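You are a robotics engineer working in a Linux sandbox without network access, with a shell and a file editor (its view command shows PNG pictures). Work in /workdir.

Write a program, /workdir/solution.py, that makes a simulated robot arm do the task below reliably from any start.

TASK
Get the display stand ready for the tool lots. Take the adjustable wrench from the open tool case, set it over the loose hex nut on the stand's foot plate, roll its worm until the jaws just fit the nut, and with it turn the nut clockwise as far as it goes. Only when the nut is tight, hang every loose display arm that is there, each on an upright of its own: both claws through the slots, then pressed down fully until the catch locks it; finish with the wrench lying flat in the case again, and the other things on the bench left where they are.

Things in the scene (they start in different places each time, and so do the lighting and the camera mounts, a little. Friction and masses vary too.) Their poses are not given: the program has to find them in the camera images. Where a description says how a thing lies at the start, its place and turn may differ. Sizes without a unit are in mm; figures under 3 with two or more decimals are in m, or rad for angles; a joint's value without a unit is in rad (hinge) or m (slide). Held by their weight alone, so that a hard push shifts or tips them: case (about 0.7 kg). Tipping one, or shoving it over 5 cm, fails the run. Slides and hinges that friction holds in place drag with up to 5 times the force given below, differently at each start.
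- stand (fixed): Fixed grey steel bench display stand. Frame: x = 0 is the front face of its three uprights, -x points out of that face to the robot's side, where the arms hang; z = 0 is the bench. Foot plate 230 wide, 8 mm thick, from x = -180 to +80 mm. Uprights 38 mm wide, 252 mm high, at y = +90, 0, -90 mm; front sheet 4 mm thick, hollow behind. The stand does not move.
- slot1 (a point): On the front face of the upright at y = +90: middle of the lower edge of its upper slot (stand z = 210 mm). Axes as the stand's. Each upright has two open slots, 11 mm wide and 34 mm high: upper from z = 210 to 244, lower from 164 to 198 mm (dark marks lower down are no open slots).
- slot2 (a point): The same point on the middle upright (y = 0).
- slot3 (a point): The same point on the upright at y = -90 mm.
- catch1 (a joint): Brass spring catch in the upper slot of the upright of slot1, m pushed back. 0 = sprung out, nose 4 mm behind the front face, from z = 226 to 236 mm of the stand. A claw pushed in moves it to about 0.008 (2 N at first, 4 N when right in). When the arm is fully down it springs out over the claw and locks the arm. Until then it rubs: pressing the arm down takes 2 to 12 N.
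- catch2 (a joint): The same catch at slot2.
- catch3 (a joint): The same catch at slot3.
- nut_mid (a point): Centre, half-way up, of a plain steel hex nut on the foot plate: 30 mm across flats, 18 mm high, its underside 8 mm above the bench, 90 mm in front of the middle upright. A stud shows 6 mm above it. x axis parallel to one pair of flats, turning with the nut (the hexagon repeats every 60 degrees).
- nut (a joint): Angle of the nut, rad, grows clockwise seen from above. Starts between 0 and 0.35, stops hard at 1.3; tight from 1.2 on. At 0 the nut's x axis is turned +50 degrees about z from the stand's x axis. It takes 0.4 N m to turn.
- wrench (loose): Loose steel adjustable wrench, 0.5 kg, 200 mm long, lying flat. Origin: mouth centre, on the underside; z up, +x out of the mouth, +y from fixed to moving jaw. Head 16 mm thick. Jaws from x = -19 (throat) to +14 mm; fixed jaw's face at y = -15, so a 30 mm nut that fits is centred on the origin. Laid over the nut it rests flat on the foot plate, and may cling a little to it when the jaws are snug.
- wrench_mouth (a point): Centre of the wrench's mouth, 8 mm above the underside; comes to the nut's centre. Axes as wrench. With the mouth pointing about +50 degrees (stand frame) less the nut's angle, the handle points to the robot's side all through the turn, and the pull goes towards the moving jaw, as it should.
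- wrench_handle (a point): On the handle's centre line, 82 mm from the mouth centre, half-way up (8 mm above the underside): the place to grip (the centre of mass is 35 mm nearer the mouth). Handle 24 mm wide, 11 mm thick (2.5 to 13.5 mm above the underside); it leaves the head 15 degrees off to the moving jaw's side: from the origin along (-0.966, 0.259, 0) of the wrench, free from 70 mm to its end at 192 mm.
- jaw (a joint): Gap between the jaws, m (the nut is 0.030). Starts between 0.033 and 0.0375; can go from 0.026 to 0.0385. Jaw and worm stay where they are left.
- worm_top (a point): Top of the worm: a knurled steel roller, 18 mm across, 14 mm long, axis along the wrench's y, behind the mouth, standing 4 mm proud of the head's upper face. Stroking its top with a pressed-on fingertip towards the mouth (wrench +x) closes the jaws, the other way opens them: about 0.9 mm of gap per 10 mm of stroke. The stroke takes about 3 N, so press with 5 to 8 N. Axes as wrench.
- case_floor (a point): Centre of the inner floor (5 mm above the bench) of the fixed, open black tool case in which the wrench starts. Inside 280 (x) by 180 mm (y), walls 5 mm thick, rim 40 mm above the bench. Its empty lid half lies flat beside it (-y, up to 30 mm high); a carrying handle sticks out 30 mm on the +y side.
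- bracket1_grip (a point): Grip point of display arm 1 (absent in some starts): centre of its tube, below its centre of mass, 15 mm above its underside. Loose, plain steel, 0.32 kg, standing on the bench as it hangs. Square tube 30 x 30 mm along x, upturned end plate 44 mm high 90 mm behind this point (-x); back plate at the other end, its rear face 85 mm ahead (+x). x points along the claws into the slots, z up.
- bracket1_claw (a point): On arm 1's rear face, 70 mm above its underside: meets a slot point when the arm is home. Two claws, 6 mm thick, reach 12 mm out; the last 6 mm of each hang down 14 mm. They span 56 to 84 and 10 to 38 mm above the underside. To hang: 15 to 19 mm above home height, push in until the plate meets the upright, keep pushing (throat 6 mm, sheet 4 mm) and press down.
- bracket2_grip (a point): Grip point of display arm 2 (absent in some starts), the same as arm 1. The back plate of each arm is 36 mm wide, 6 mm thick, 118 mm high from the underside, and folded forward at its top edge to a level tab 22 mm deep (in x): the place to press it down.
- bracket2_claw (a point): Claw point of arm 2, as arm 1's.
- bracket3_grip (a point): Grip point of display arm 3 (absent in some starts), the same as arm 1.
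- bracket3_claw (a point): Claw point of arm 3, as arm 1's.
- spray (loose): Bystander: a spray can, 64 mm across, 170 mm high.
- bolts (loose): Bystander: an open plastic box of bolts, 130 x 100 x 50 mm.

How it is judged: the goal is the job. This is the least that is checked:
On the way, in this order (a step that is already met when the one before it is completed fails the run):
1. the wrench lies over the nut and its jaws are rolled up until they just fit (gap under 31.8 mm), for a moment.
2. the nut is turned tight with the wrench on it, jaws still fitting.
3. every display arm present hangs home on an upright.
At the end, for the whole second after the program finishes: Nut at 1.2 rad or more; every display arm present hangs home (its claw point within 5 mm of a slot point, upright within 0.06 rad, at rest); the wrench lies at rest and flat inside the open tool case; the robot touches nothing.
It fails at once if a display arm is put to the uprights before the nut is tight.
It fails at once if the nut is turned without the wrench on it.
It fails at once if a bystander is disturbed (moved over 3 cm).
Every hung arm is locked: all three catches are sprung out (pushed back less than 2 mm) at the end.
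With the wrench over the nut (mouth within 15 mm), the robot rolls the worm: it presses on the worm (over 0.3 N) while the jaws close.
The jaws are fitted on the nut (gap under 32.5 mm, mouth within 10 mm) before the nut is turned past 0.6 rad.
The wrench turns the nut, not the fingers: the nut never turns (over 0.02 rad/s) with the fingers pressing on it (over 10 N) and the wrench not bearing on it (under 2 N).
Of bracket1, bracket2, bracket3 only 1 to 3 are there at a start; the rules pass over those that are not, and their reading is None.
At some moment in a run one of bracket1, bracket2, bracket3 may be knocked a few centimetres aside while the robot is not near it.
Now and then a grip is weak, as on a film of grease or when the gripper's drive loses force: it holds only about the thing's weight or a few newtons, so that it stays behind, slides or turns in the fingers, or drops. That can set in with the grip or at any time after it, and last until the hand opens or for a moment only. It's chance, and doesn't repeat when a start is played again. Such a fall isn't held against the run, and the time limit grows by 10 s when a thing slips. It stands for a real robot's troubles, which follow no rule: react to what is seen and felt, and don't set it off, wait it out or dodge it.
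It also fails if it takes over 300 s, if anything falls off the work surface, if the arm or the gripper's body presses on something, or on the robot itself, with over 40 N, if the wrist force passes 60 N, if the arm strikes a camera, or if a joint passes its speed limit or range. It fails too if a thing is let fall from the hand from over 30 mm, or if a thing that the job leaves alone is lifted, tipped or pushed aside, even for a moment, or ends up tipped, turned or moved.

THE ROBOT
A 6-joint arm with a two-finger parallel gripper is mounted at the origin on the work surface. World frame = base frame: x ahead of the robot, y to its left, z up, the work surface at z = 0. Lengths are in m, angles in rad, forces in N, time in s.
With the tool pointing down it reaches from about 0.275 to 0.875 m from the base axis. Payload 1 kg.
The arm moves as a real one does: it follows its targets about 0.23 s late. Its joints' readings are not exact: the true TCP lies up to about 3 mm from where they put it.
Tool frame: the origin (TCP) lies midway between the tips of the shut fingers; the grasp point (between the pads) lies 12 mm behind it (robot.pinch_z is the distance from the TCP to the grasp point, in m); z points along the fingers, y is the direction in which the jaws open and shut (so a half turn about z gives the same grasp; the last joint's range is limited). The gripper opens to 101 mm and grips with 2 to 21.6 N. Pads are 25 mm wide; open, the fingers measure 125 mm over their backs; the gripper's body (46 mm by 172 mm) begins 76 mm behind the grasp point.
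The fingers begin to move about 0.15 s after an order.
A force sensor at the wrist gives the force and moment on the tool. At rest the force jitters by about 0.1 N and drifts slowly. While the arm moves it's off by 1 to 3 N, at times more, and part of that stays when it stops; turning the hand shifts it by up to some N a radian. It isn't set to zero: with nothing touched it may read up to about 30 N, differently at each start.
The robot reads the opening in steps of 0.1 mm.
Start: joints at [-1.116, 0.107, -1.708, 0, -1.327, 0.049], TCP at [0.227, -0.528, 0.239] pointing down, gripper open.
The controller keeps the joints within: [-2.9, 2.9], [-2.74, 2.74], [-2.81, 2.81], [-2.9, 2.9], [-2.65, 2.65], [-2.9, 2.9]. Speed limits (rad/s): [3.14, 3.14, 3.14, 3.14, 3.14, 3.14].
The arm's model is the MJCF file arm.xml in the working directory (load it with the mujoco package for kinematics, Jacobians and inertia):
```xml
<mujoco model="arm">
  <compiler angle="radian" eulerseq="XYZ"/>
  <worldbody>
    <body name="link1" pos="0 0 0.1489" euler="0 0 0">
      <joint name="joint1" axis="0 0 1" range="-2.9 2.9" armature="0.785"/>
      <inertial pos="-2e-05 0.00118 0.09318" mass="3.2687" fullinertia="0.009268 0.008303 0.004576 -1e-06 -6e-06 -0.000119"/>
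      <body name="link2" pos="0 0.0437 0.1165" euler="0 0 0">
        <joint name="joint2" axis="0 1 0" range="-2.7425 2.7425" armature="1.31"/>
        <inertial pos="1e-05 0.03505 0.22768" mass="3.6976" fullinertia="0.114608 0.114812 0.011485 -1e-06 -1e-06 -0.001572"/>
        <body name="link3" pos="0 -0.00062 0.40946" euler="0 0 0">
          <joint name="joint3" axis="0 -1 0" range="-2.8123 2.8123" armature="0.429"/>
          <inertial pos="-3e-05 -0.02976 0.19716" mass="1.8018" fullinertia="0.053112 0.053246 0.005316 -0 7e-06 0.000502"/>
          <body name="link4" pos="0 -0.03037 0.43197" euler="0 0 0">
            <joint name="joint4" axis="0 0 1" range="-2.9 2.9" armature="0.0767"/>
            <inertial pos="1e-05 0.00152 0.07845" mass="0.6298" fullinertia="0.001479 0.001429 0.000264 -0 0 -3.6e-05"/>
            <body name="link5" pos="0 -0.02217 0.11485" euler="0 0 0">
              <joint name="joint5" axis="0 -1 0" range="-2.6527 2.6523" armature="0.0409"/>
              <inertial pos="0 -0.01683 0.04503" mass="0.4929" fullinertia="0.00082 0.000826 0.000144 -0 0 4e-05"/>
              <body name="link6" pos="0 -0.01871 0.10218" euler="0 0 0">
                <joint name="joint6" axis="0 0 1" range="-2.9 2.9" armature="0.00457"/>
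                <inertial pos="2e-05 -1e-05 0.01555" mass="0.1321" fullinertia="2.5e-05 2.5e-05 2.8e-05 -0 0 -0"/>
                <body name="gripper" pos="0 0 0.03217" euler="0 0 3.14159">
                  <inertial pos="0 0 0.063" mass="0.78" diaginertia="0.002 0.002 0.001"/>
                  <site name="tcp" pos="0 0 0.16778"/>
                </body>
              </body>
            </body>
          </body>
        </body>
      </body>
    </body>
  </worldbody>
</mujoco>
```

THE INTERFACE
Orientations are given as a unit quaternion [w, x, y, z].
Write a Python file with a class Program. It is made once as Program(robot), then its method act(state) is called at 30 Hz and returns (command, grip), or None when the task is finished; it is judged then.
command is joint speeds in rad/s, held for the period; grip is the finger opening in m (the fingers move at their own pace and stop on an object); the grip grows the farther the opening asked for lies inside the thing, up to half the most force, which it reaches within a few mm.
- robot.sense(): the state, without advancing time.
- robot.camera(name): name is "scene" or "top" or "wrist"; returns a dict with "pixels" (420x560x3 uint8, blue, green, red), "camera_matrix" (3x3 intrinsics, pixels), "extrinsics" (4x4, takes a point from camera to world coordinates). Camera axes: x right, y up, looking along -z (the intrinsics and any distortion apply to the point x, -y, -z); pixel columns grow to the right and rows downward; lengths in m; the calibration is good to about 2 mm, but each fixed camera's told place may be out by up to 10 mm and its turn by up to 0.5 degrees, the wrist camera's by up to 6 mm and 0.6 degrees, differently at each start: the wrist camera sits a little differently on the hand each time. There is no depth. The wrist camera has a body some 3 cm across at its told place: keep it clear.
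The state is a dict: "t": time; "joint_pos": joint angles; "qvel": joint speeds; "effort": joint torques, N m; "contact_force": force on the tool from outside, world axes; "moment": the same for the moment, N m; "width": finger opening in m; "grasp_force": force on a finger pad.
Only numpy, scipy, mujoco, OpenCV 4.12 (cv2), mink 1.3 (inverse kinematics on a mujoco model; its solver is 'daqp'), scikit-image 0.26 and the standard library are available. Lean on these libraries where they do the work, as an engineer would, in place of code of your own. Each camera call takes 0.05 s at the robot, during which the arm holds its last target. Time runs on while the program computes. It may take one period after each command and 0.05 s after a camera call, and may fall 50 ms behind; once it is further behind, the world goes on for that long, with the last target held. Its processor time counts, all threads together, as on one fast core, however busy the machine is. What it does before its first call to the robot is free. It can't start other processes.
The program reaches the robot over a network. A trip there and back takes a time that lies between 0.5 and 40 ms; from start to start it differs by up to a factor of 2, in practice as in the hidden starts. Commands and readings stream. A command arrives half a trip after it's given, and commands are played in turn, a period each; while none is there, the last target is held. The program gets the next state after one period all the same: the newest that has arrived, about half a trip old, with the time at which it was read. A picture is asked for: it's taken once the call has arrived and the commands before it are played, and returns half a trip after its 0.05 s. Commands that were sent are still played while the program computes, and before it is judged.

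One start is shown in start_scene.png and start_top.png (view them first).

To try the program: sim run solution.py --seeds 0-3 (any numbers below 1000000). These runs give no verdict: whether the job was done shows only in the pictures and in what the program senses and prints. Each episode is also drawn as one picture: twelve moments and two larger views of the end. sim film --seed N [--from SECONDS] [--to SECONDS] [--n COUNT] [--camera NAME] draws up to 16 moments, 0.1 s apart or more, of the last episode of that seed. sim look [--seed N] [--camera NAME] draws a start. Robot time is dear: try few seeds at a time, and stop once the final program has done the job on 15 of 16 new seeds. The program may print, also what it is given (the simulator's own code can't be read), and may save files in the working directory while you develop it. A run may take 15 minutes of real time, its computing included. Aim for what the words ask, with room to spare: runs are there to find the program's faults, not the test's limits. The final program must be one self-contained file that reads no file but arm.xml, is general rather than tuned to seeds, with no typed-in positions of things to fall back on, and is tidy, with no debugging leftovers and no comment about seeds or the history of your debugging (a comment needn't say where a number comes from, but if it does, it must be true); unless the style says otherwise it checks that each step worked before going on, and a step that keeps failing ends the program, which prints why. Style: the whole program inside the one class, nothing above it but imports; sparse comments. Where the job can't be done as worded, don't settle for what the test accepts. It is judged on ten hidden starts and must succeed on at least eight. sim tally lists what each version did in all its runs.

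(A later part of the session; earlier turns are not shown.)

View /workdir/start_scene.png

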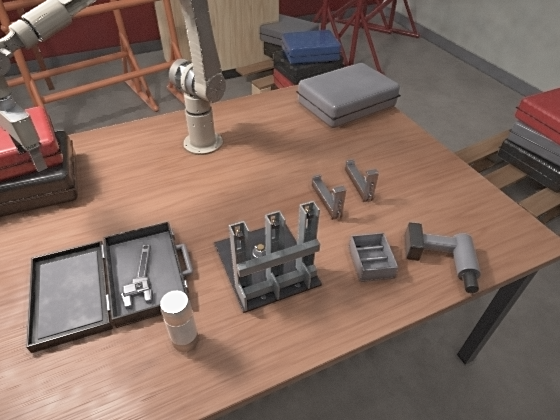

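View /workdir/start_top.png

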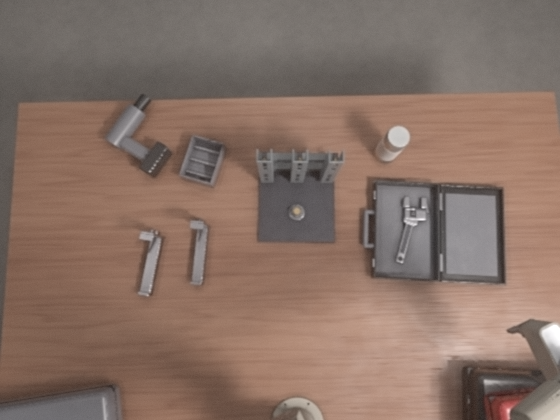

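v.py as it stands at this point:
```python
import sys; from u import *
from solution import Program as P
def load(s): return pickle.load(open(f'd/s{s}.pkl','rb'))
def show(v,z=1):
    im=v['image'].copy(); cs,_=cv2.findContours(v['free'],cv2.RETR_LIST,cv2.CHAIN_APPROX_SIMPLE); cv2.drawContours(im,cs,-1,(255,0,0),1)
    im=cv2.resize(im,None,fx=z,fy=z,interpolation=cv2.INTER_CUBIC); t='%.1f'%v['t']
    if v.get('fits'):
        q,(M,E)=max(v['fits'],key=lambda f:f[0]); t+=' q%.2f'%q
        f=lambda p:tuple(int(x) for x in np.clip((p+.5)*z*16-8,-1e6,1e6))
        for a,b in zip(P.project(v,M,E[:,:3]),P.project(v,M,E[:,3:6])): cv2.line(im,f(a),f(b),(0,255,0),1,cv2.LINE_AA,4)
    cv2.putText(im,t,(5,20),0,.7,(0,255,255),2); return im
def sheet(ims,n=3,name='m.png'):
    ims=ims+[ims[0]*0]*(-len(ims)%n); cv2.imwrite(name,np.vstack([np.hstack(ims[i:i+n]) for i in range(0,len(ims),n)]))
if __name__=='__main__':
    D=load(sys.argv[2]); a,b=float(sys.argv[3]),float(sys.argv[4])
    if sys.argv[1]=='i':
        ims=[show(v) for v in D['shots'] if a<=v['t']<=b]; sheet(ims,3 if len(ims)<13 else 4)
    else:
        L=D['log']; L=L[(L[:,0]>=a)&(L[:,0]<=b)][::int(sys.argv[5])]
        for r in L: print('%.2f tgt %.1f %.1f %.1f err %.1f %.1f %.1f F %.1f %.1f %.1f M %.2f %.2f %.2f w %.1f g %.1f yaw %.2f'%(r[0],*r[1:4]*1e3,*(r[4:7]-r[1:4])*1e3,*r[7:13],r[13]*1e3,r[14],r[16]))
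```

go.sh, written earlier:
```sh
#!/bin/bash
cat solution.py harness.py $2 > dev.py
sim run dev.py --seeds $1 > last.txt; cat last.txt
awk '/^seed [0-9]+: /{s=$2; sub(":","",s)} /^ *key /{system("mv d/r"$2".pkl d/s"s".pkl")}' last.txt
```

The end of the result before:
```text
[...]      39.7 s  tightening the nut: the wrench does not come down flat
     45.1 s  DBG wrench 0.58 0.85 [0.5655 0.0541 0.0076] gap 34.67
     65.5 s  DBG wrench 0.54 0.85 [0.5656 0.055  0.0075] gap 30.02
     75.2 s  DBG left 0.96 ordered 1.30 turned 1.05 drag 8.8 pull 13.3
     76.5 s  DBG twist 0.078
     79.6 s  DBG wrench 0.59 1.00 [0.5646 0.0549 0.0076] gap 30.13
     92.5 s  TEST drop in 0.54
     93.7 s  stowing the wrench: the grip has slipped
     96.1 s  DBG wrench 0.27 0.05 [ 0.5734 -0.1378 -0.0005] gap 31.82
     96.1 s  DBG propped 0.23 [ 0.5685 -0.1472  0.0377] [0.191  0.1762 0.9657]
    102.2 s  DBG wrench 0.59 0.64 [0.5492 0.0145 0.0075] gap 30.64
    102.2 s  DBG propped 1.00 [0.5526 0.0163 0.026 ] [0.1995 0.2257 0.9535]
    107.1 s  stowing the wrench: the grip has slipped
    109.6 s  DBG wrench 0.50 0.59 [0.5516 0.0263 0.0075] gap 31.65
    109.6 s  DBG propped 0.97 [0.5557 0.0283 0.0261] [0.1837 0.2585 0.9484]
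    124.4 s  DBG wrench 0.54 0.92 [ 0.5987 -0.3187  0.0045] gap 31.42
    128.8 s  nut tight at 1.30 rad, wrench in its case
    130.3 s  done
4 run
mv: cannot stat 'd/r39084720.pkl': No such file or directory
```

```bash
cd /workdir; python - <<'E'
from v import *
f=lambda s,a,b:[show(v) for v in load(s)['shots'] if a<v['t']<b]
sheet(f(12,86,100)+f(13,90,99)+f(15,27,43)+f(15,96,110),4)
E
sim film --seed 14 --from 19 --to 30 --n 12 --camera top; ls -t pics | head -3
```

View /workdir/m.png

```text
picture: /workdir/pics/part_2_14.png
part_2_14.png
film_31_15.png
film_31_14.png
```

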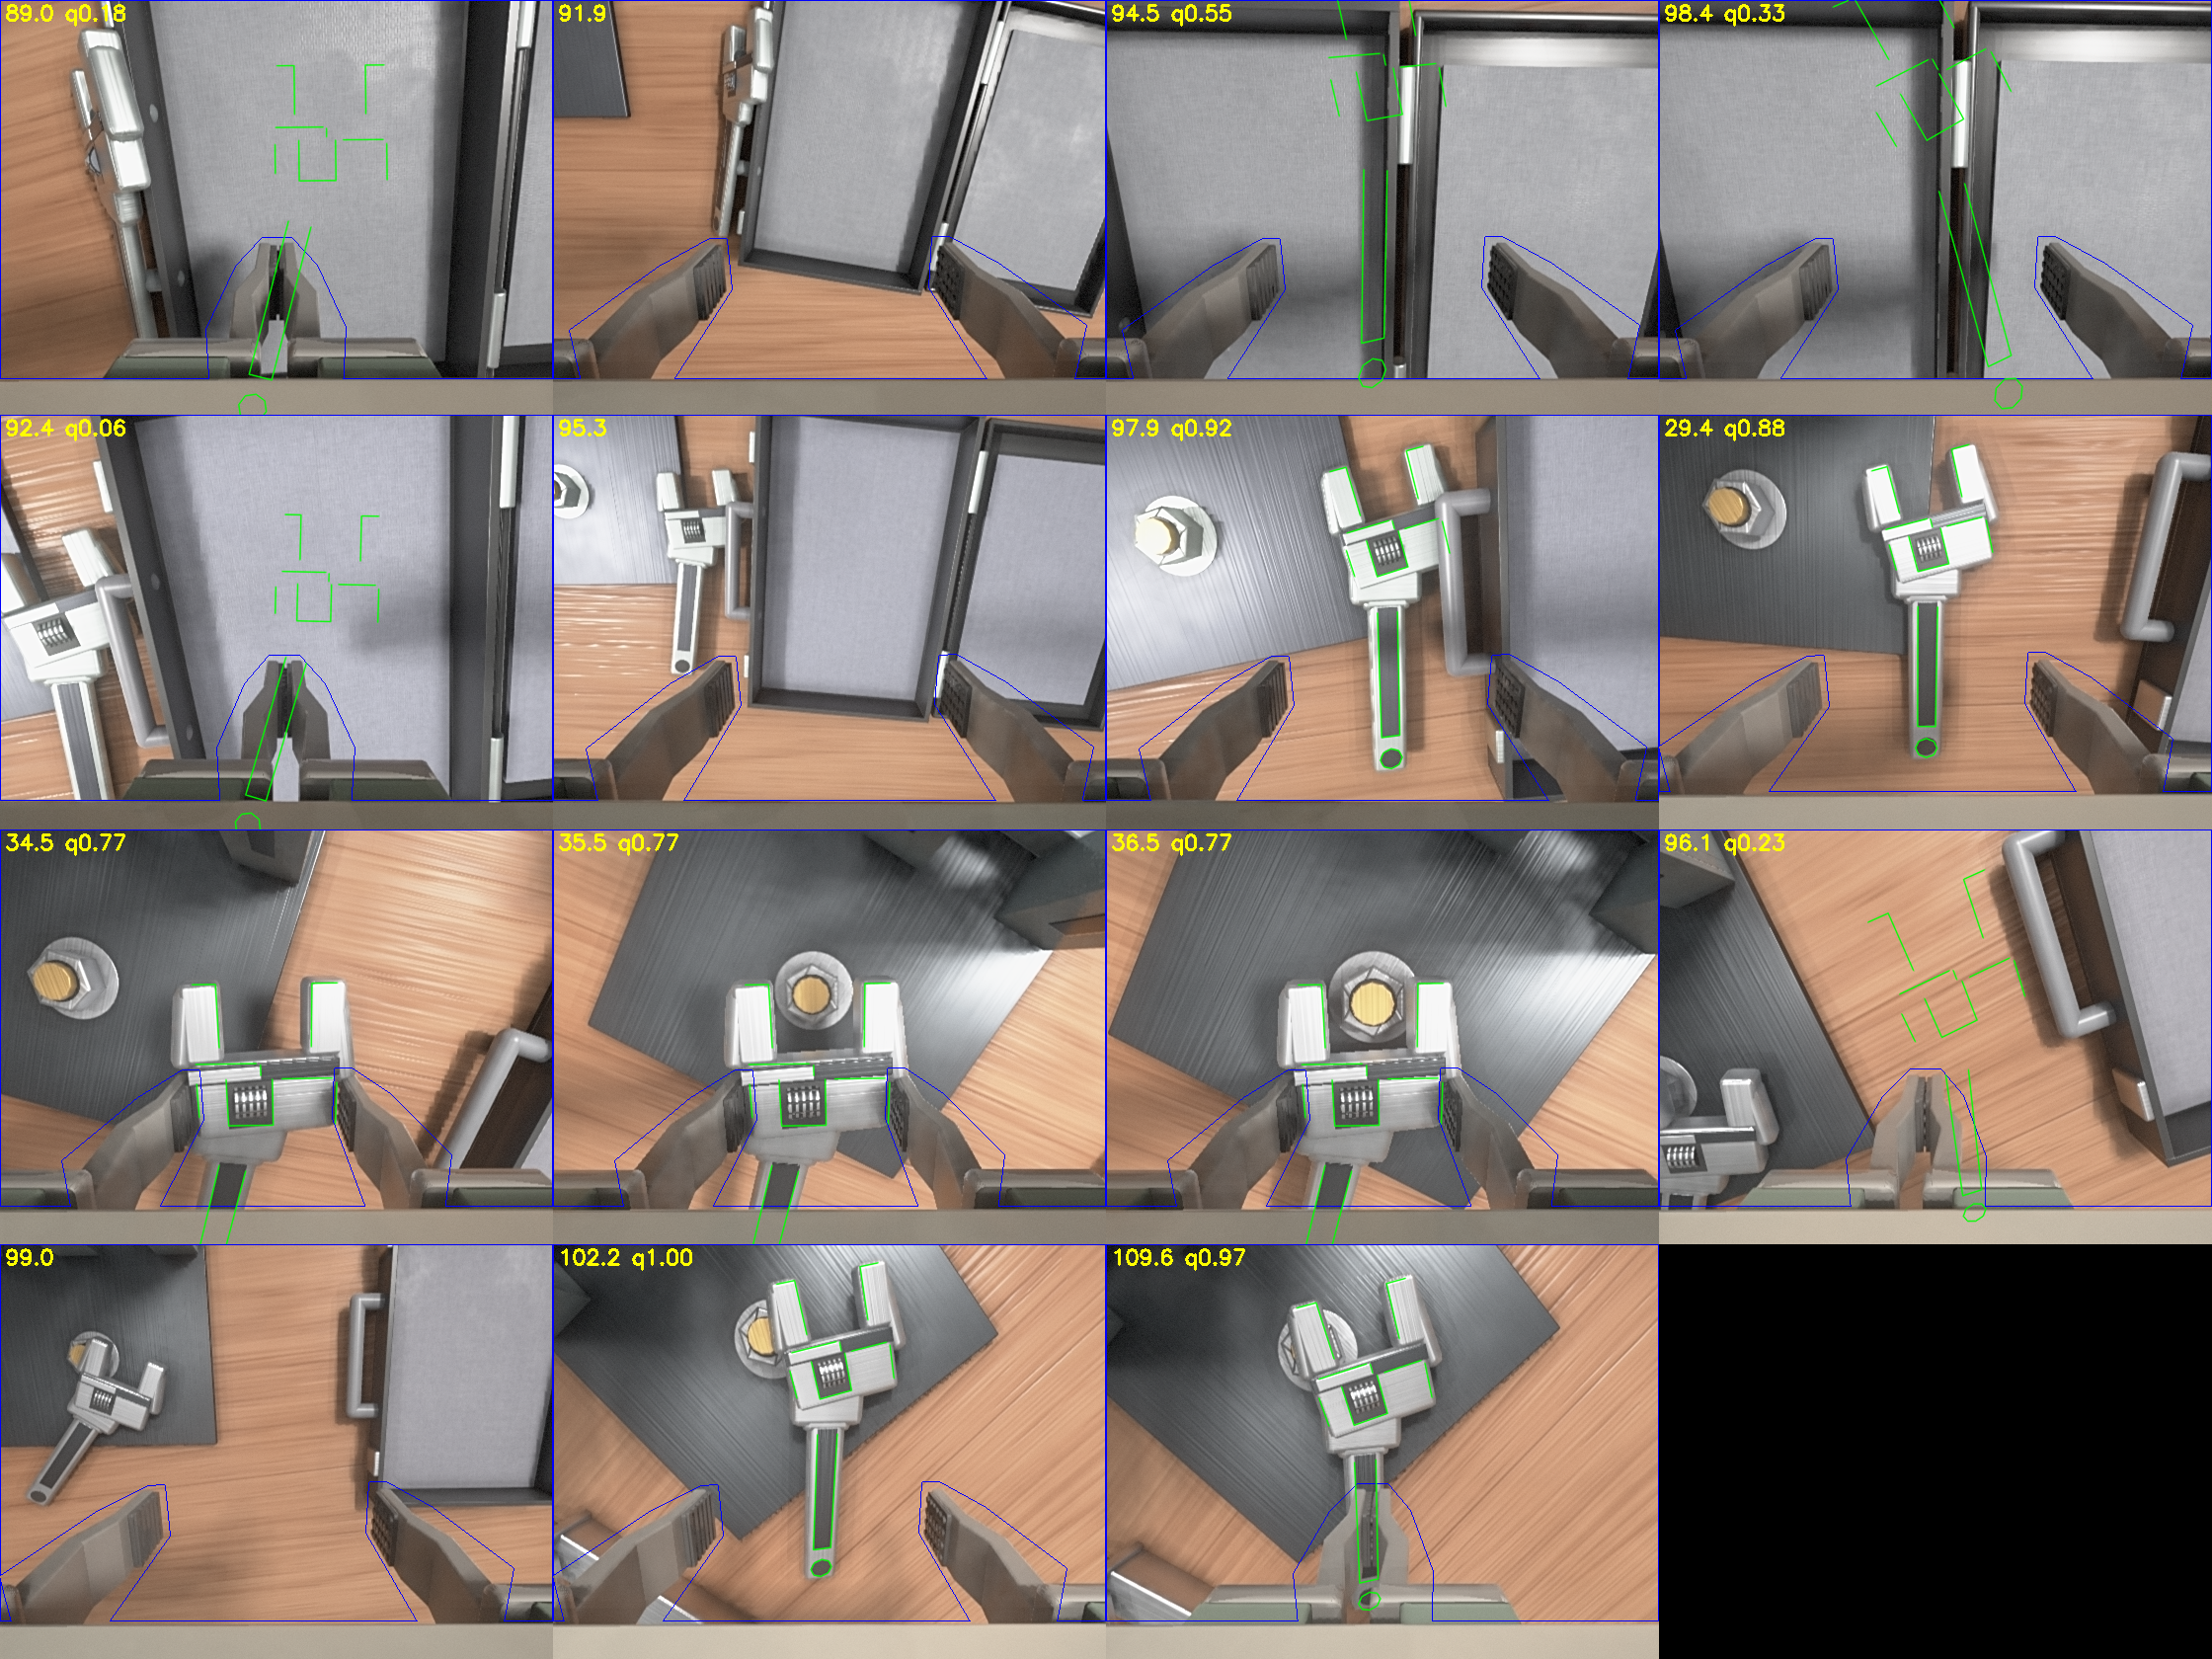

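View /workdir/pics/part_2_14.png

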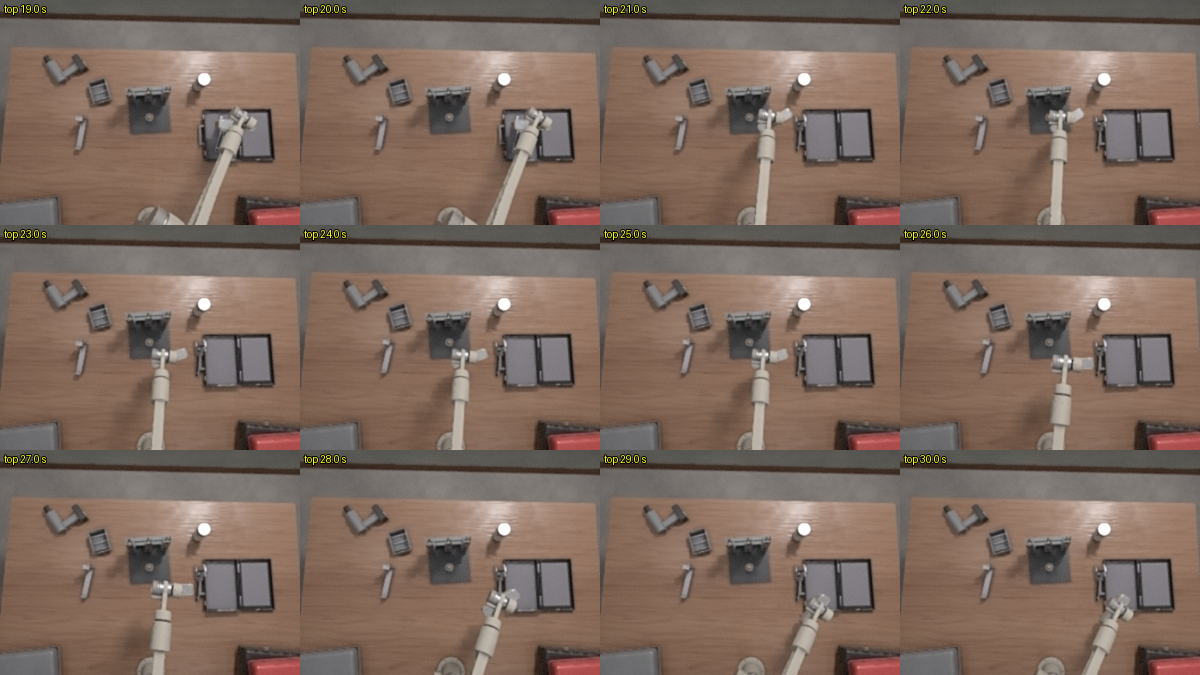

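```bash
cd /workdir && wc solution.py && cat -n solution.py | sed -n 1,520p
```

```bash
cd /workdir && cat -n solution.py | sed -n 520,1200p
```

```bash
cd /workdir && cat go.sh harness.py x4.py x3.py; sim tally
```

```text
 1156  6795 59671 solution.py
     1	import cv2
     2	import mujoco
     3	import numpy as np
     4	
     5	
     6	class Program:
     7	    """Poses are 4x4 matrices in m; the shape models are written in mm."""
     8	
     9	    DT = 1 / 30
    10	    UP = np.array([0, 0, 1.0])
    11	    HANDLE = np.radians(-15)
    12	    NUT_ZERO = np.radians(50)
    13	    NUT_STOP = 1.3
    14	    BRACED = 0.0427  # grip place on an arm's tube at which its tab rests against the gripper's body
    15	
    16	    class Failed(Exception):
    17	        pass
    18	
    19	    class Retry(Exception):
    20	        pass
    21	
    22	    def __init__(self, robot):
    23	        cv2.setNumThreads(1)
    24	        self.model = mujoco.MjModel.from_xml_path("arm.xml")
    25	        self.data = mujoco.MjData(self.model)
    26	        self.robot = robot
    27	        self.state = robot.sense()
    28	        self.q = np.array(self.state["joint_pos"])
    29	        self.target = self.fk(self.q)
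    30	        self.grip = 0.1
    31	        self.zero = np.zeros(3)
    32	        self.gap = 0.035
    33	        self.hold = None
    34	        self.carrying = False
    35	        self.hung = []
    36	        self.picked = np.eye(4)
    37	        self.steps = self.job()
    38	
    39	    def act(self, state):
    40	        self.state = state
    41	        try:
    42	            return next(self.steps), self.grip
    43	        except StopIteration:
    44	            return None
    45	        except (self.Failed, self.Retry) as why:
    46	            self.say(f"stopped: {why}")
    47	            return None
    48	
    49	    def say(self, text):
    50	        print(f"{self.state['t']:5.1f} s  {text}")
    51	
    52	    # ---- geometry
    53	
    54	    @staticmethod
    55	    def se3(v):
    56	        T = np.eye(4)
    57	        T[:3, :3] = cv2.Rodrigues(np.array(v[3:6], float))[0]
    58	        T[:3, 3] = v[:3]
    59	        return T
    60	
    61	    def at(self, x=0.0, y=0.0, z=0.0, yaw=0.0, pitch=0.0):
    62	        return self.se3([x, y, z, 0, 0, yaw]) @ self.se3([0, 0, 0, 0, pitch, 0])
    63	
    64	    def hand(self, x=0.0, y=0.0, z=0.0, yaw=0.0, pitch=0.0):
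    65	        """Tool pointing down, camera on the +x side."""
    66	        return self.at(x, y, z, yaw, pitch) @ np.diag([1.0, -1, -1, 1])
    67	
    68	    @staticmethod
    69	    def yaw(T):
    70	        return np.arctan2(T[1, 0], T[0, 0])
    71	
    72	    def level(self, T):
    73	        return self.at(*T[:3, 3], self.yaw(T))
    74	
    75	    @staticmethod
    76	    def shifted(T, d):
    77	        T = T.copy()
    78	        T[:3, 3] += d
    79	        return T
    80	
    81	    @staticmethod
    82	    def between(A, B):
    83	        return np.r_[B[:3, 3] - A[:3, 3], cv2.Rodrigues(B[:3, :3] @ A[:3, :3].T)[0].ravel()]
    84	
    85	    def fk(self, q):
    86	        self.data.qpos[:] = q
    87	        mujoco.mj_kinematics(self.model, self.data)
    88	        T = np.eye(4)
    89	        T[:3, :3] = self.data.site_xmat[0].reshape(3, 3)
    90	        T[:3, 3] = self.data.site_xpos[0]
    91	        return T
    92	
    93	    def tool(self):
    94	        return self.fk(self.state["joint_pos"])
    95	
    96	    # ---- motion
    97	
    98	    def step(self, T):
    99	        q, J = self.q.copy(), np.zeros((6, 6))
   100	        for _ in range(3):
   101	            error = self.between(self.fk(q), T)
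   102	            mujoco.mj_comPos(self.model, self.data)
   103	            mujoco.mj_jacSite(self.model, self.data, J[:3], J[3:], 0)
   104	            q += np.linalg.solve(J.T @ J + 1e-6 * np.eye(6), J.T @ error)
   105	        limit = self.model.jnt_range[:, 1] - 0.03
   106	        speed = (np.clip(q, -limit, limit) - self.q) / self.DT
   107	        speed /= max(1, np.abs(speed).max() / 2.2)
   108	        self.q += speed * self.DT
   109	        self.target = T
   110	        yield speed
   111	        if self.hold is not None and abs(self.state["width"] - self.hold) > 0.006:
   112	            raise self.Retry("the grip has slipped")
   113	
   114	    def wait(self, seconds):
   115	        for _ in range(round(seconds / self.DT)):
   116	            yield from self.step(self.target)
   117	
   118	    def move(self, T, speed=0.25, settle=0.0, limit=15.0):
   119	        A = self.target
   120	        d = self.between(A, T)
   121	        length = max(np.linalg.norm(d[:3]), 0.22 * np.linalg.norm(d[3:]))
   122	        n = int(max(length / speed, 0.25 + 1.2 * np.sqrt(length)) / self.DT)
   123	        limit += np.linalg.norm(self.force())
   124	        for u in np.minimum(np.arange(1, n + 1 + round(settle / self.DT)) / n, 1):
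   125	            P = self.se3(d * u ** 3 * (10 - 15 * u + 6 * u * u))
   126	            P[:3, :3] = P[:3, :3] @ A[:3, :3]
   127	            yield from self.step(self.shifted(P, A[:3, 3]))
   128	            if np.linalg.norm(self.force()) > limit:
   129	                raise self.Retry("the hand ran into something")
   130	
   131	    def nudge(self, d, speed=0.25, settle=0.0, limit=15.0):
   132	        yield from self.move(self.shifted(self.target, d), speed, settle, limit)
   133	
   134	    def rise(self, z, speed=0.25, settle=0.0, limit=15.0):
   135	        if z > self.target[2, 3] + 1e-4:
   136	            yield from self.nudge(self.UP * (z - self.target[2, 3]), speed, settle, limit)
   137	
   138	    def fingers(self, opening):
   139	        self.grip, self.hold, self.carrying = opening, None, False
   140	        widths = []
   141	        while len(widths) < 12 or (np.ptp(widths[-6:]) > 3e-4 and len(widths) < 75):
   142	            widths.append(self.state["width"])
   143	            yield from self.wait(self.DT)
   144	
   145	    def close_on(self, thing, width):
   146	        yield from self.fingers(0)
   147	        self.held, self.carrying = np.linalg.inv(self.tool()) @ thing, True
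   148	        if abs(self.state["width"] - width) > 0.005:
   149	            raise self.Retry("the fingers did not close on the right place")
   150	        if self.state["grasp_force"] < 6:
   151	            raise self.Retry("the grip is weak")
   152	        self.hold = self.state["width"]
   153	
   154	    def tare(self):
   155	        readings = []
   156	        for _ in range(6):
   157	            yield from self.wait(self.DT)
   158	            readings.append(self.state["contact_force"])
   159	        self.zero = np.mean(readings, 0)
   160	
   161	    def force(self):
   162	        return self.state["contact_force"] - self.zero
   163	
   164	    def probe(self, direction, reach, limit, speed=0.01):
   165	        """Advance until the force against the motion reaches the limit; tell whether it did."""
   166	        for _ in range(int(reach / speed / self.DT)):
   167	            yield from self.step(self.shifted(self.target, direction * speed * self.DT))
   168	            if -self.force() @ direction > limit:
   169	                lead = (self.target - self.tool())[:3, 3] @ direction
   170	                yield from self.step(self.shifted(self.target, -direction * min(max(lead, 0), 0.23 * speed)))
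   171	                return True
   172	        return False
   173	
   174	    def relax(self):
   175	        """Take the load off a contact by aiming at where the hand is."""
   176	        yield from self.wait(0.2)
   177	        yield from self.nudge((self.tool() - self.target)[:3, 3], settle=0.2)
   178	
   179	    # ---- shape models: rows of (start, end, polarity), polarity +1 if brighter on the left
   180	
   181	    @staticmethod
   182	    def path(points, polarity=0, step=12.0):
   183	        rows = []
   184	        for a, b in zip(points[:-1], points[1:]):
   185	            p = np.linspace(a, b, max(1, round(np.linalg.norm(np.subtract(a, b)) / step)) + 1) / 1000
   186	            rows.append(np.c_[p[:-1], p[1:], np.full(len(p) - 1, polarity)])
   187	        return np.vstack(rows)
   188	
   189	    @staticmethod
   190	    def circle(x, y, radius, n=16):
   191	        return [(x + radius * np.cos(a), y + radius * np.sin(a)) for a in np.linspace(0, 2 * np.pi, n + 1)]
   192	
   193	    @staticmethod
   194	    def box(x0, x1, y0, y1):
   195	        return [(x0, y0), (x1, y0), (x1, y1), (x0, y1), (x0, y0)]
   196	
   197	    def flat(self, points, z, polarity=0, step=12.0):
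   198	        return self.path([(x, y, z) for x, y in points], polarity, step)
   199	
   200	    def on_handle(self, points):
   201	        return np.array(points) @ self.at(yaw=self.HANDLE)[:2, :2].T
   202	
   203	    def stand_edges(self, eye):
   204	        rows = [self.flat([(-180, -115), (-180, 115)], 8 * (eye[0] > -0.18)),
   205	                self.flat(self.circle(-90, 0, 24.6), 8.3)]
   206	        for side in (-1, 1):
   207	            rows.append(self.flat([(-180, 115 * side), (-15, 115 * side)], 8 * (eye[1] * side < 0.115)))
   208	        for y in (-90, 0, 90):
   209	            rows.append(self.path([(0, y - 19, 250), (0, y - 19, 8), (0, y + 19, 8), (0, y + 19, 250)], 0, 20))
   210	            for z in (164, 210):
   211	                rows.append(self.path([(0, y - 5.5, z), (0, y - 5.5, z + 34), (0, y + 5.5, z + 34),
   212	                                       (0, y + 5.5, z)], 0, 17))
   213	        return np.vstack(rows)
   214	
   215	    def wrench_edges(self):
   216	        """The edges, and a mask of those that travel with the moving jaw (drawn for a 30 mm gap)."""
   217	        fixed = np.vstack([
   218	            self.flat(self.on_handle([(-76, 6.4), (-163, 6.4), (-163, -6.4), (-76, -6.4)]), 13.7, -1),
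   219	            self.flat(self.on_handle(self.circle(-180.5, 0, 7.8, 8)), 13.7, -1),
   220	            self.flat([(-28, 19.9), (-50, 19.9), (-50, 0), (-28, 0)], 16.3, -1, 6),
   221	            self.flat([(-28, -26), (-28, -4)], 16.3, 1, 6),
   222	            self.flat([(-14, -16.7), (12.5, -16.7), (12.5, -27)], 16, 0, 7),
   223	            self.flat([(-50, -27.9), (-30, -27.9)], 16, 0, 7),
   224	            self.flat([(-46, 32.8), (-30, 32.8)], 16, 0, 8)])
   225	        moving = np.vstack([
   226	            self.flat([(-26.5, 0.3), (-21.5, 0.3)], 16.3, 1, 1.3),
   227	            self.flat([(-21, 2), (-21, 28)], 16.3, 1, 8),
   228	            self.flat([(-14, 17.5), (12.5, 17.5), (12.5, 27)], 16, 0, 9)])
   229	        return np.vstack([fixed, moving]), np.arange(len(fixed) + len(moving)) >= len(fixed)
   230	
   231	    def arm_edges(self):
   232	        """Outline from above. The arm's origin is on its underside, below the grip point."""
   233	        return np.vstack([self.flat([(50, 15), (-82, 15)], 30, 1), self.flat([(-82, -15), (50, -15)], 30, 1),
   234	                          self.flat([(63, -18), (85, -18), (85, -5)], 118, 1, 5),
   235	                          self.flat([(85, 5), (85, 18), (63, 18)], 118, 1, 5),
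   236	                          self.flat([(-90, 15), (-90, -15)], 44, 1, 4)])
   237	
   238	    def fallen_arm_edges(self, side):
   239	        """Outlines of the faces that point up when the arm stands (side 0) or lies with its +y or -y side up."""
   240	        if not side:
   241	            return np.vstack([self.flat([(50, 15), (-82, 15)], 30), self.flat([(-82, -15), (50, -15)], 30),
   242	                              self.flat(self.box(63, 85, -18, 18), 118, 0, 7),
   243	                              self.flat([(-85, 15), (-90, 15), (-90, -15), (-85, -15)], 44, 0, 5)])
   244	        tube = [(79, 0), (-90, 0), (-90, 44)], [(-84, 30), (65, 30)]
   245	        plate = [(79, 0), (85, 0), (85, 118), (63, 118)], [(79, 35), (79, 108)]
   246	        return np.vstack([self.path([(x, side * y, z) for x, z in line], 0, 9)
   247	                          for y, lines in ((15, tube), (18, plate)) for line in lines])
   248	
   249	    def held_arm_edges(self, claws):
   250	        rows = [self.flat([(80, -17.7), (85, -17.7), (85, 17.7), (80, 17.7)], 117.7, 0, 4 if claws else 2)]
   251	        if claws:
   252	            rows.append(self.flat(self.box(85, 97, -3, 3), 84, 0, 3))
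   253	            rows += [self.path([(85, y, 40), (85, y, 114)], 0, 10) for y in (-18, 18)]
   254	        return np.vstack(rows)
   255	
   256	    # ---- vision
   257	
   258	    def shoot(self, name="wrist", fingers=True):
   259	        shot = self.robot.camera(name)
   260	        view = {"image": shot["pixels"].astype(np.float32), "K": shot["camera_matrix"],
   261	                "pose": shot["extrinsics"], "free": np.ones(shot["pixels"].shape[:2], np.uint8)}
   262	        if name == "wrist":
   263	            view["tool"] = shot["extrinsics"] @ np.linalg.inv(self.told_mount)
   264	            view["pose"] = view["tool"] @ self.mount
   265	            body = self.project(view, np.linalg.inv(self.mount), np.array([0.021, 0, -0.098]))
   266	            view["free"][int(body[1]) - 5:] = not fingers
   267	            half = self.state["width"] / 2
   268	            for side in (-1, 1) if fingers else ():
   269	                corners = np.array([(x, side * (half + y), z) for x in (-0.013, 0.013) for y, z in
   270	                                    ((-0.001, 0.001), (0.007, 0.001), (0.015, -0.03), (0, -0.07), (0.018, -0.07))])
   271	                outline = self.project(view, np.linalg.inv(self.mount), corners)
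   272	                cv2.fillConvexPoly(view["free"], cv2.convexHull(outline.astype(np.int32)), 0)
   273	        return view
   274	
   275	    @staticmethod
   276	    def project(view, M, points):
   277	        p, K = points @ M[:3, :3].T + M[:3, 3], view["K"]
   278	        depth = np.maximum(-p[..., 2], 0.005)
   279	        return np.stack([K[0, 2] + K[0, 0] * p[..., 0] / depth, K[1, 2] - K[1, 1] * p[..., 1] / depth], -1)
   280	
   281	    @staticmethod
   282	    def grey(image):
   283	        return image.mean(2)
   284	
   285	    @staticmethod
   286	    def unwooden(image):
   287	        redness = (image[..., 2] - image[..., 0]) / (image[..., 2] + 10)
   288	        return 100 * np.clip((0.3 - redness) / 0.2, 0, 1)
   289	
   290	    def steel(self, image):
   291	        return self.grey(image) * self.unwooden(image) / 100
   292	
   293	    def scan(self, view, channel, shapes, z, centre, span, yaws, res, count=1):
   294	        """Best (score, pose) matches of a flat pattern of (polygon, shade) that lies at height z."""
   295	        radius = int(max(np.linalg.norm(p, axis=1).max() for p, _ in shapes) / 1000 / res) + 2
   296	        nx, ny = (np.array(span) / res).astype(int) + radius
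   297	        gx, gy = np.meshgrid(np.arange(-nx, nx + 1) * res + centre[0], np.arange(-ny, ny + 1) * res + centre[1])
   298	        uv = self.project(view, np.linalg.inv(view["pose"]), np.stack([gx, gy, np.full_like(gx, z)], -1))
   299	        plan = cv2.remap(channel(view["image"]).astype(np.float32), uv.astype(np.float32), None,
   300	                         cv2.INTER_LINEAR, borderMode=cv2.BORDER_REPLICATE)
   301	        scores = []
   302	        for yaw in yaws:
   303	            pattern = np.full((2 * radius + 1,) * 2, -1, np.float32)
   304	            for polygon, shade in shapes:
   305	                corners = np.array(polygon) @ self.at(yaw=yaw)[:2, :2].T / 1000 / res + radius
   306	                cv2.fillPoly(pattern, [np.round(corners * 16).astype(np.int32)], shade, shift=4)
   307	            mask = (pattern >= 0).astype(np.float32)
   308	            n = mask.sum()
   309	            pattern = (pattern - (pattern * mask).sum() / n) * mask
   310	            product, total, square = (cv2.matchTemplate(a, b, cv2.TM_CCORR) for a, b in
   311	                                      ((plan, pattern), (plan, mask), (plan * plan, mask)))
   312	            scores.append(product / np.linalg.norm(pattern) / np.sqrt(np.maximum(square - total ** 2 / n, 0) + 50 * n))
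   313	        best, turn = np.max(scores, 0), np.argmax(scores, 0)
   314	        gx, gy = gx[radius:-radius, radius:-radius], gy[radius:-radius, radius:-radius]
   315	        found = []
   316	        for _ in range(count):
   317	            i = np.unravel_index(best.argmax(), best.shape)
   318	            found.append((float(best[i]), self.at(gx[i], gy[i], 0, yaws[turn[i]])))
   319	            local = np.stack([gx - gx[i], gy - gy[i]], -1) @ found[-1][1][:2, :2]
   320	            best[(np.abs(local) < (0.16, 0.035)).all(-1)] = -1
   321	        return found
   322	
   323	    def match(self, view, M, edges, reach):
   324	        """For each model edge: nearby image edge point, normal, strength, and whether it is in view."""
   325	        a, b = self.project(view, M, edges[:, :3]), self.project(view, M, edges[:, 3:6])
   326	        mid, along = (a + b) / 2, b - a
   327	        length = np.linalg.norm(along, axis=1) + 1e-9
   328	        normal = np.c_[along[:, 1], -along[:, 0]] / length[:, None]
   329	        s = np.arange(-reach - 1, reach + 1.01, 0.5)
   330	        grid = (mid[:, None, None] + normal[:, None, None] * s[:, None]
   331	                + along[:, None, None] * np.linspace(-0.4, 0.4, 7)[:, None, None])
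   332	        profile = cv2.remap(view["image"], grid.reshape(-1, len(s), 2).astype(np.float32), None, cv2.INTER_LINEAR,
   333	                            borderMode=cv2.BORDER_REPLICATE).reshape(len(edges), 7, len(s), 3).mean(1)
   334	        slope, s = profile[:, 2:] - profile[:, :-2], s[1:-1]
   335	        G = np.where(edges[:, 6:] == 0, np.linalg.norm(slope, axis=2) / 1.7, slope.mean(2) * edges[:, 6:])
   336	        inner = G[:, 1:-1]
   337	        peaks = ((inner >= G[:, :-2]) & (inner > G[:, 2:])) * inner * np.exp(-(s[1:-1] / reach) ** 2)
   338	        i, k = np.arange(len(edges)), peaks.argmax(1) + 1
   339	        curve = np.minimum(G[i, k - 1] - 2 * G[i, k] + G[i, k + 1], -1e-6)
   340	        offset = s[k] + np.clip(0.25 * (G[i, k - 1] - G[i, k + 1]) / curve, -0.5, 0.5)
   341	        inside = np.clip(mid, 3, np.array(view["free"].shape[::-1]) - 4)
   342	        seen = (inside == mid).all(1) & (length > 1.5) & (view["free"][tuple(inside.astype(int).T[::-1])] > 0)
   343	        strength = seen * (peaks.max(1) > 3) * np.clip(G[i, k] / 15, 0, 1)
   344	        return mid + normal * offset[:, None], normal, strength, seen
   345	
   346	    def fit(self, views, model, sigma, reaches=(10, 6, 4, 3, 2.5)):
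   347	        """Robust edge fit. model(x) gives (camera-from-object pose, edges) per view; x has the prior N(0, sigma).
   348	        Returns x and the share of the visible edges that were found in place."""
   349	        sigma = np.array(sigma)
   350	        x = np.zeros(len(sigma))
   351	
   352	        def residuals(x):
   353	            return np.concatenate([((self.project(v, M, (e[:, :3] + e[:, 3:6]) / 2) - m[0]) * m[1]).sum(1)
   354	                                   for v, (M, e), m in zip(views, model(x * sigma), matches)])
   355	
   356	        for reach in reaches:
   357	            matches = [self.match(v, M, e, reach) for v, (M, e) in zip(views, model(x * sigma))]
   358	            strength = np.concatenate([m[2] for m in matches])
   359	            r = residuals(x)
   360	            J = np.array([(residuals(x + d) - r) / 1e-3 for d in 1e-3 * np.eye(len(x))]).T
   361	            dx = np.zeros(len(x))
   362	            for _ in range(5):
   363	                w = strength / (1 + ((r + J @ dx) * 5 / reach) ** 2)
   364	                dx = -np.linalg.solve(J.T @ (J * w[:, None]) + np.eye(len(x)), J.T @ (w * r) + x)
   365	            x += dx
   366	        good = (np.abs(r + J @ dx) < 0.4 * reach) & (strength > 0.3)
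   367	        return x * sigma, good.sum() / max(15, sum(m[3].sum() for m in matches))
   368	
   369	    def locate(self, view, guess, edges, sigma, reaches=(10, 6, 4, 3, 2.5)):
   370	        M = np.linalg.inv(view["pose"]) @ guess
   371	        x, quality = self.fit([view], lambda x: [(M @ self.se3(x), edges)], sigma, reaches)
   372	        return guess @ self.se3(x), quality
   373	
   374	    def locate_wrench(self, view, guess, tilt=0.002, reaches=(10, 6, 4, 3, 2.5, 2.5)):
   375	        """Returns (quality, pose, jaw gap)."""
   376	        edges, moving = self.wrench_edges()
   377	        slide = np.outer(moving, [0, 1, 0, 0, 1, 0, 0])
   378	        M = np.linalg.inv(view["pose"]) @ guess
   379	        x, quality = self.fit([view], lambda x: [(M @ self.se3(x), edges + slide * (self.gap - 0.03 + x[6]))],
   380	                              [0.005, 0.005, 0.1 * tilt, tilt, tilt, 0.06, 0.003], reaches)
   381	        return quality, guess @ self.se3(x), self.gap + x[6]
   382	
   383	    def locate_arm(self, view, guess):
   384	        """Returns (quality, pose) for an arm that stands on the bench."""
   385	        guess = self.at(*guess[:2, 3], self.stand[2, 3], self.yaw(guess))
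   386	        outline = dict(view, image=np.dstack([self.unwooden(view["image"])] * 3))
   387	        pose, quality = self.locate(outline, guess, self.arm_edges(), [0.015, 0.005, 0.001, 0.002, 0.002, 0.05],
   388	                                    (30, 20, 10, 6, 4))
   389	        seen = self.match(view, np.linalg.inv(view["pose"]) @ pose, self.arm_edges(), 2)[3].mean()
   390	        return quality * seen, self.at(*pose[:2, 3], guess[2, 3], self.yaw(pose))
   391	
   392	    def locate_fallen_arm(self, views, near, others):
   393	        """Returns (score, pose) for an arm in any resting pose, trying each bright bar that could be its tube."""
   394	        bars = self.scan(views[0], self.steel, [(self.box(-100, 100, -28, 28), 0), (self.box(-88, 88, -15, 15), 1)],
   395	                         0.04, near, (0.14, 0.14), np.arange(-np.pi / 2, np.pi / 2, 0.07), 0.004, 5)
   396	        bars = [bar for _, bar in bars if all(np.linalg.norm((bar - o)[:2, 3]) > 0.035 for o in others)][:3]
   397	        cameras = [np.linalg.inv(view["pose"]) for view in views]
   398	        axis = self.at(z=-0.015)
   399	
   400	        def refine(tube, side, reaches):
   401	            edges = self.fallen_arm_edges(side)
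   402	            x, _ = self.fit(views, lambda x: [(c @ tube @ self.se3(x) @ axis, edges) for c in cameras],
   403	                            [0.01, 0.008, 0.008, 0.06, 0.06, 0.06], reaches)
   404	            tube = tube @ self.se3(x)
   405	            matches = [self.match(v, c @ tube @ axis, edges, 2) for v, c in zip(views, cameras)]
   406	            expected = sum(0.3 * len(edges) + 0.7 * m[3].sum() for m in matches)
   407	            return sum((m[2] ** 2).sum() for m in matches) / expected, tube, side
   408	
   409	        rough = [refine(bar @ self.at(0, 0, z, turn, pitch) @ self.se3([x, 0, 0, side * np.pi / 2, 0, 0]), side, (12, 8, 5))
   410	                 for bar in bars for turn in (0, np.pi) for side in (0, 1, -1) for x in (-0.015, 0, 0.015)
   411	                 for z, pitch in ((0.02, 0), (0.04, -0.2))]
   412	        rough.sort(key=lambda result: -result[0])
   413	        score, tube, _ = self.best([refine(tube @ self.at(x), side, (10, 6, 4, 3, 2.5))
   414	                                    for _, tube, side in rough[:4] for x in (0, -0.008, 0.008, -0.016)])
   415	        self.say(f"DBG fallen {[(round(float(r[0]), 2), r[2]) for r in rough[:8]]} -> {score:.2f} {tube[:3, 3]} {tube[2, :3]}")
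   416	        return score, tube @ axis
   417	
   418	    @staticmethod
   419	    def best(results):
   420	        return max(results, key=lambda result: result[0])
   421	
   422	    def wrench_pattern(self):
   423	        return [(self.on_handle(self.box(-196, -60, -17, 17)), 0.5), (self.box(-56, 19, -35, 38), 0.5),
   424	                (self.on_handle(self.box(-191, -50, -11, 11)), 1), (self.box(-52, -26, -28, 34), 1),
   425	                (self.box(-16, 14, -29, -15), 1), (self.box(-16, 14, 20, 33), 1), (self.box(-26, -19, 4, 34), 1),
   426	                (self.on_handle(self.box(-160, -72, -6, 6)), 0.2), (self.on_handle(self.circle(-178, 0, 7)), 0.2),
   427	                (self.box(-48, -26, 1, 20), 0.2), (self.box(-26, -17, -28, 3), 0.2)]
   428	
   429	    def arm_pattern(self):
   430	        return [(self.box(-105, 60, -30, 30), 0), (self.box(-90, 79, -15, 15), 1)]
   431	
   432	    def nut_angle(self, views, lowest):
   433	        """Angle of the nut, within the sixth of a turn that begins at the given one."""
   434	        outline = self.flat(self.circle(0, 0, 17.0, 6), 26, 0, 9)
   435	        angles = lowest + np.arange(0, np.pi / 3, 0.01)
   436	        scores = np.zeros(len(angles))
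   437	        for view in views:
   438	            slopes = [cv2.Sobel(self.grey(view["image"]), cv2.CV_32F, *d) for d in ((1, 0), (0, 1))]
   439	            for i, angle in enumerate(angles):
   440	                M = np.linalg.inv(view["pose"]) @ self.stand @ self.at(-0.09, yaw=self.NUT_ZERO - angle)
   441	                a, b = self.project(view, M, outline[:, :3]), self.project(view, M, outline[:, 3:6])
   442	                normal = (b - a)[:, ::-1] * [1, -1] / np.linalg.norm(b - a, axis=1)[:, None]
   443	                grid = (a[:, None, None] + (b - a)[:, None, None] * np.linspace(0, 1, 10)[:, None]
   444	                        + normal[:, None, None] * np.array([-0.7, 0, 0.7])[:, None, None])
   445	                gx, gy = (cv2.remap(s, grid.reshape(len(a), -1, 2).astype(np.float32), None, cv2.INTER_LINEAR)
   446	                          for s in slopes)
   447	                across = (gx * normal[:, :1] + gy * normal[:, 1:]).reshape(len(a), 3, 10).mean(2)
   448	                scores[i] += np.sqrt(np.abs(across).max(1)).sum()
   449	        return angles[np.convolve(np.r_[scores[-3:], scores, scores[:3]], np.hanning(7), "valid").argmax()]
   450	
   451	    # ---- the job
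   452	
   453	    def job(self):
   454	        self.survey()
   455	        yield from self.calibrate()
   456	        for _ in range(2):
   457	            yield from self.attempt("tightening the nut", self.tighten_nut, self.let_go_of_wrench)
   458	            yield from self.attempt("stowing the wrench", self.stow_wrench, self.let_go_of_wrench)
   459	            yield from self.see_nut()
   460	            if self.nut > 1.22:
   461	                break
   462	        else:
   463	            raise self.Failed(f"the nut stays at {self.nut:.2f} rad")
   464	        self.say(f"nut tight at {self.nut:.2f} rad, wrench in its case")
   465	        for y in np.linspace(0.09, -0.09, len(self.arms))[::-1]:
   466	            yield from self.attempt("hanging an arm", lambda: self.hang_arm(y), self.let_go_of_arm)
   467	            self.say(f"arm locked at y = {y * 1000:.0f} mm")
   468	        yield from self.rise(0.32, settle=0.3)
   469	        self.say("done")
   470	
   471	    def attempt(self, name, action, recover, tries=5):
   472	        for _ in range(tries):
   473	            try:
   474	                return (yield from action())
   475	            except self.Retry as why:
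   476	                self.say(f"{name}: {why}")
   477	            for _ in range(3):
   478	                try:
   479	                    yield from self.halt()
   480	                    yield from recover()
   481	                    break
   482	                except self.Retry as why:
   483	                    self.say(f"{name}, while backing out: {why}")
   484	            else:
   485	                raise self.Failed(f"{name}: the hand is stuck")
   486	        raise self.Failed(f"{name} failed {tries} times")
   487	
   488	    def halt(self):
   489	        """Stop, back off from any contact, and let the fingers settle on whatever they still hold."""
   490	        self.hold = None
   491	        if np.linalg.norm(self.force()) > 9:
   492	            yield from self.nudge((self.tool() - self.target)[:3, 3], 2.0, limit=np.inf)
   493	        yield from self.wait(0.7)
   494	        if self.holding():
   495	            self.hold = self.state["width"]
   496	
   497	    def holding(self):
   498	        return self.carrying and self.state["width"] > 0.008
   499	
   500	    def set_down(self):
   501	        self.hold = None
   502	        yield from self.wait(0.3)
   503	        yield from self.tare()
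   504	        yield from self.probe(-self.UP, self.target[2, 3] + 0.005, 7, 0.025)
   505	        yield from self.relax()
   506	        yield from self.fingers(min(self.state["width"] + 0.018, 0.1))
   507	
   508	    def plate_pattern(self):
   509	        return [(self.box(-115, 70, -135, 135), 0), (self.box(-90, 70, -115, 115), 1), (self.circle(0, 0, 8), 0)]
   510	
   511	    def survey(self):
   512	        self.told_mount = self.mount = np.linalg.inv(self.tool()) @ self.robot.camera("wrist")["extrinsics"]
   513	        top = self.overview = self.shoot("top")
   514	        bench = (0.55, 0), (0.25, 0.6)
   515	        stand_score, nut = self.scan(top, self.unwooden, self.plate_pattern(), 0.008, *bench,
   516	                                     np.arange(-0.5, 0.5, 0.04), 0.004)[0]
   517	        self.stand = nut @ self.at(0.09)
   518	        _, self.wrench = self.scan(top, self.grey, self.wrench_pattern(), 0.02, *bench,
   519	                                   np.arange(-0.8, 0.8, 0.06), 0.003)[0]
   520	        rim = [(self.box(-145, 145, -95, 95), 0), (self.box(-130, 130, -80, 80), 1)]
```

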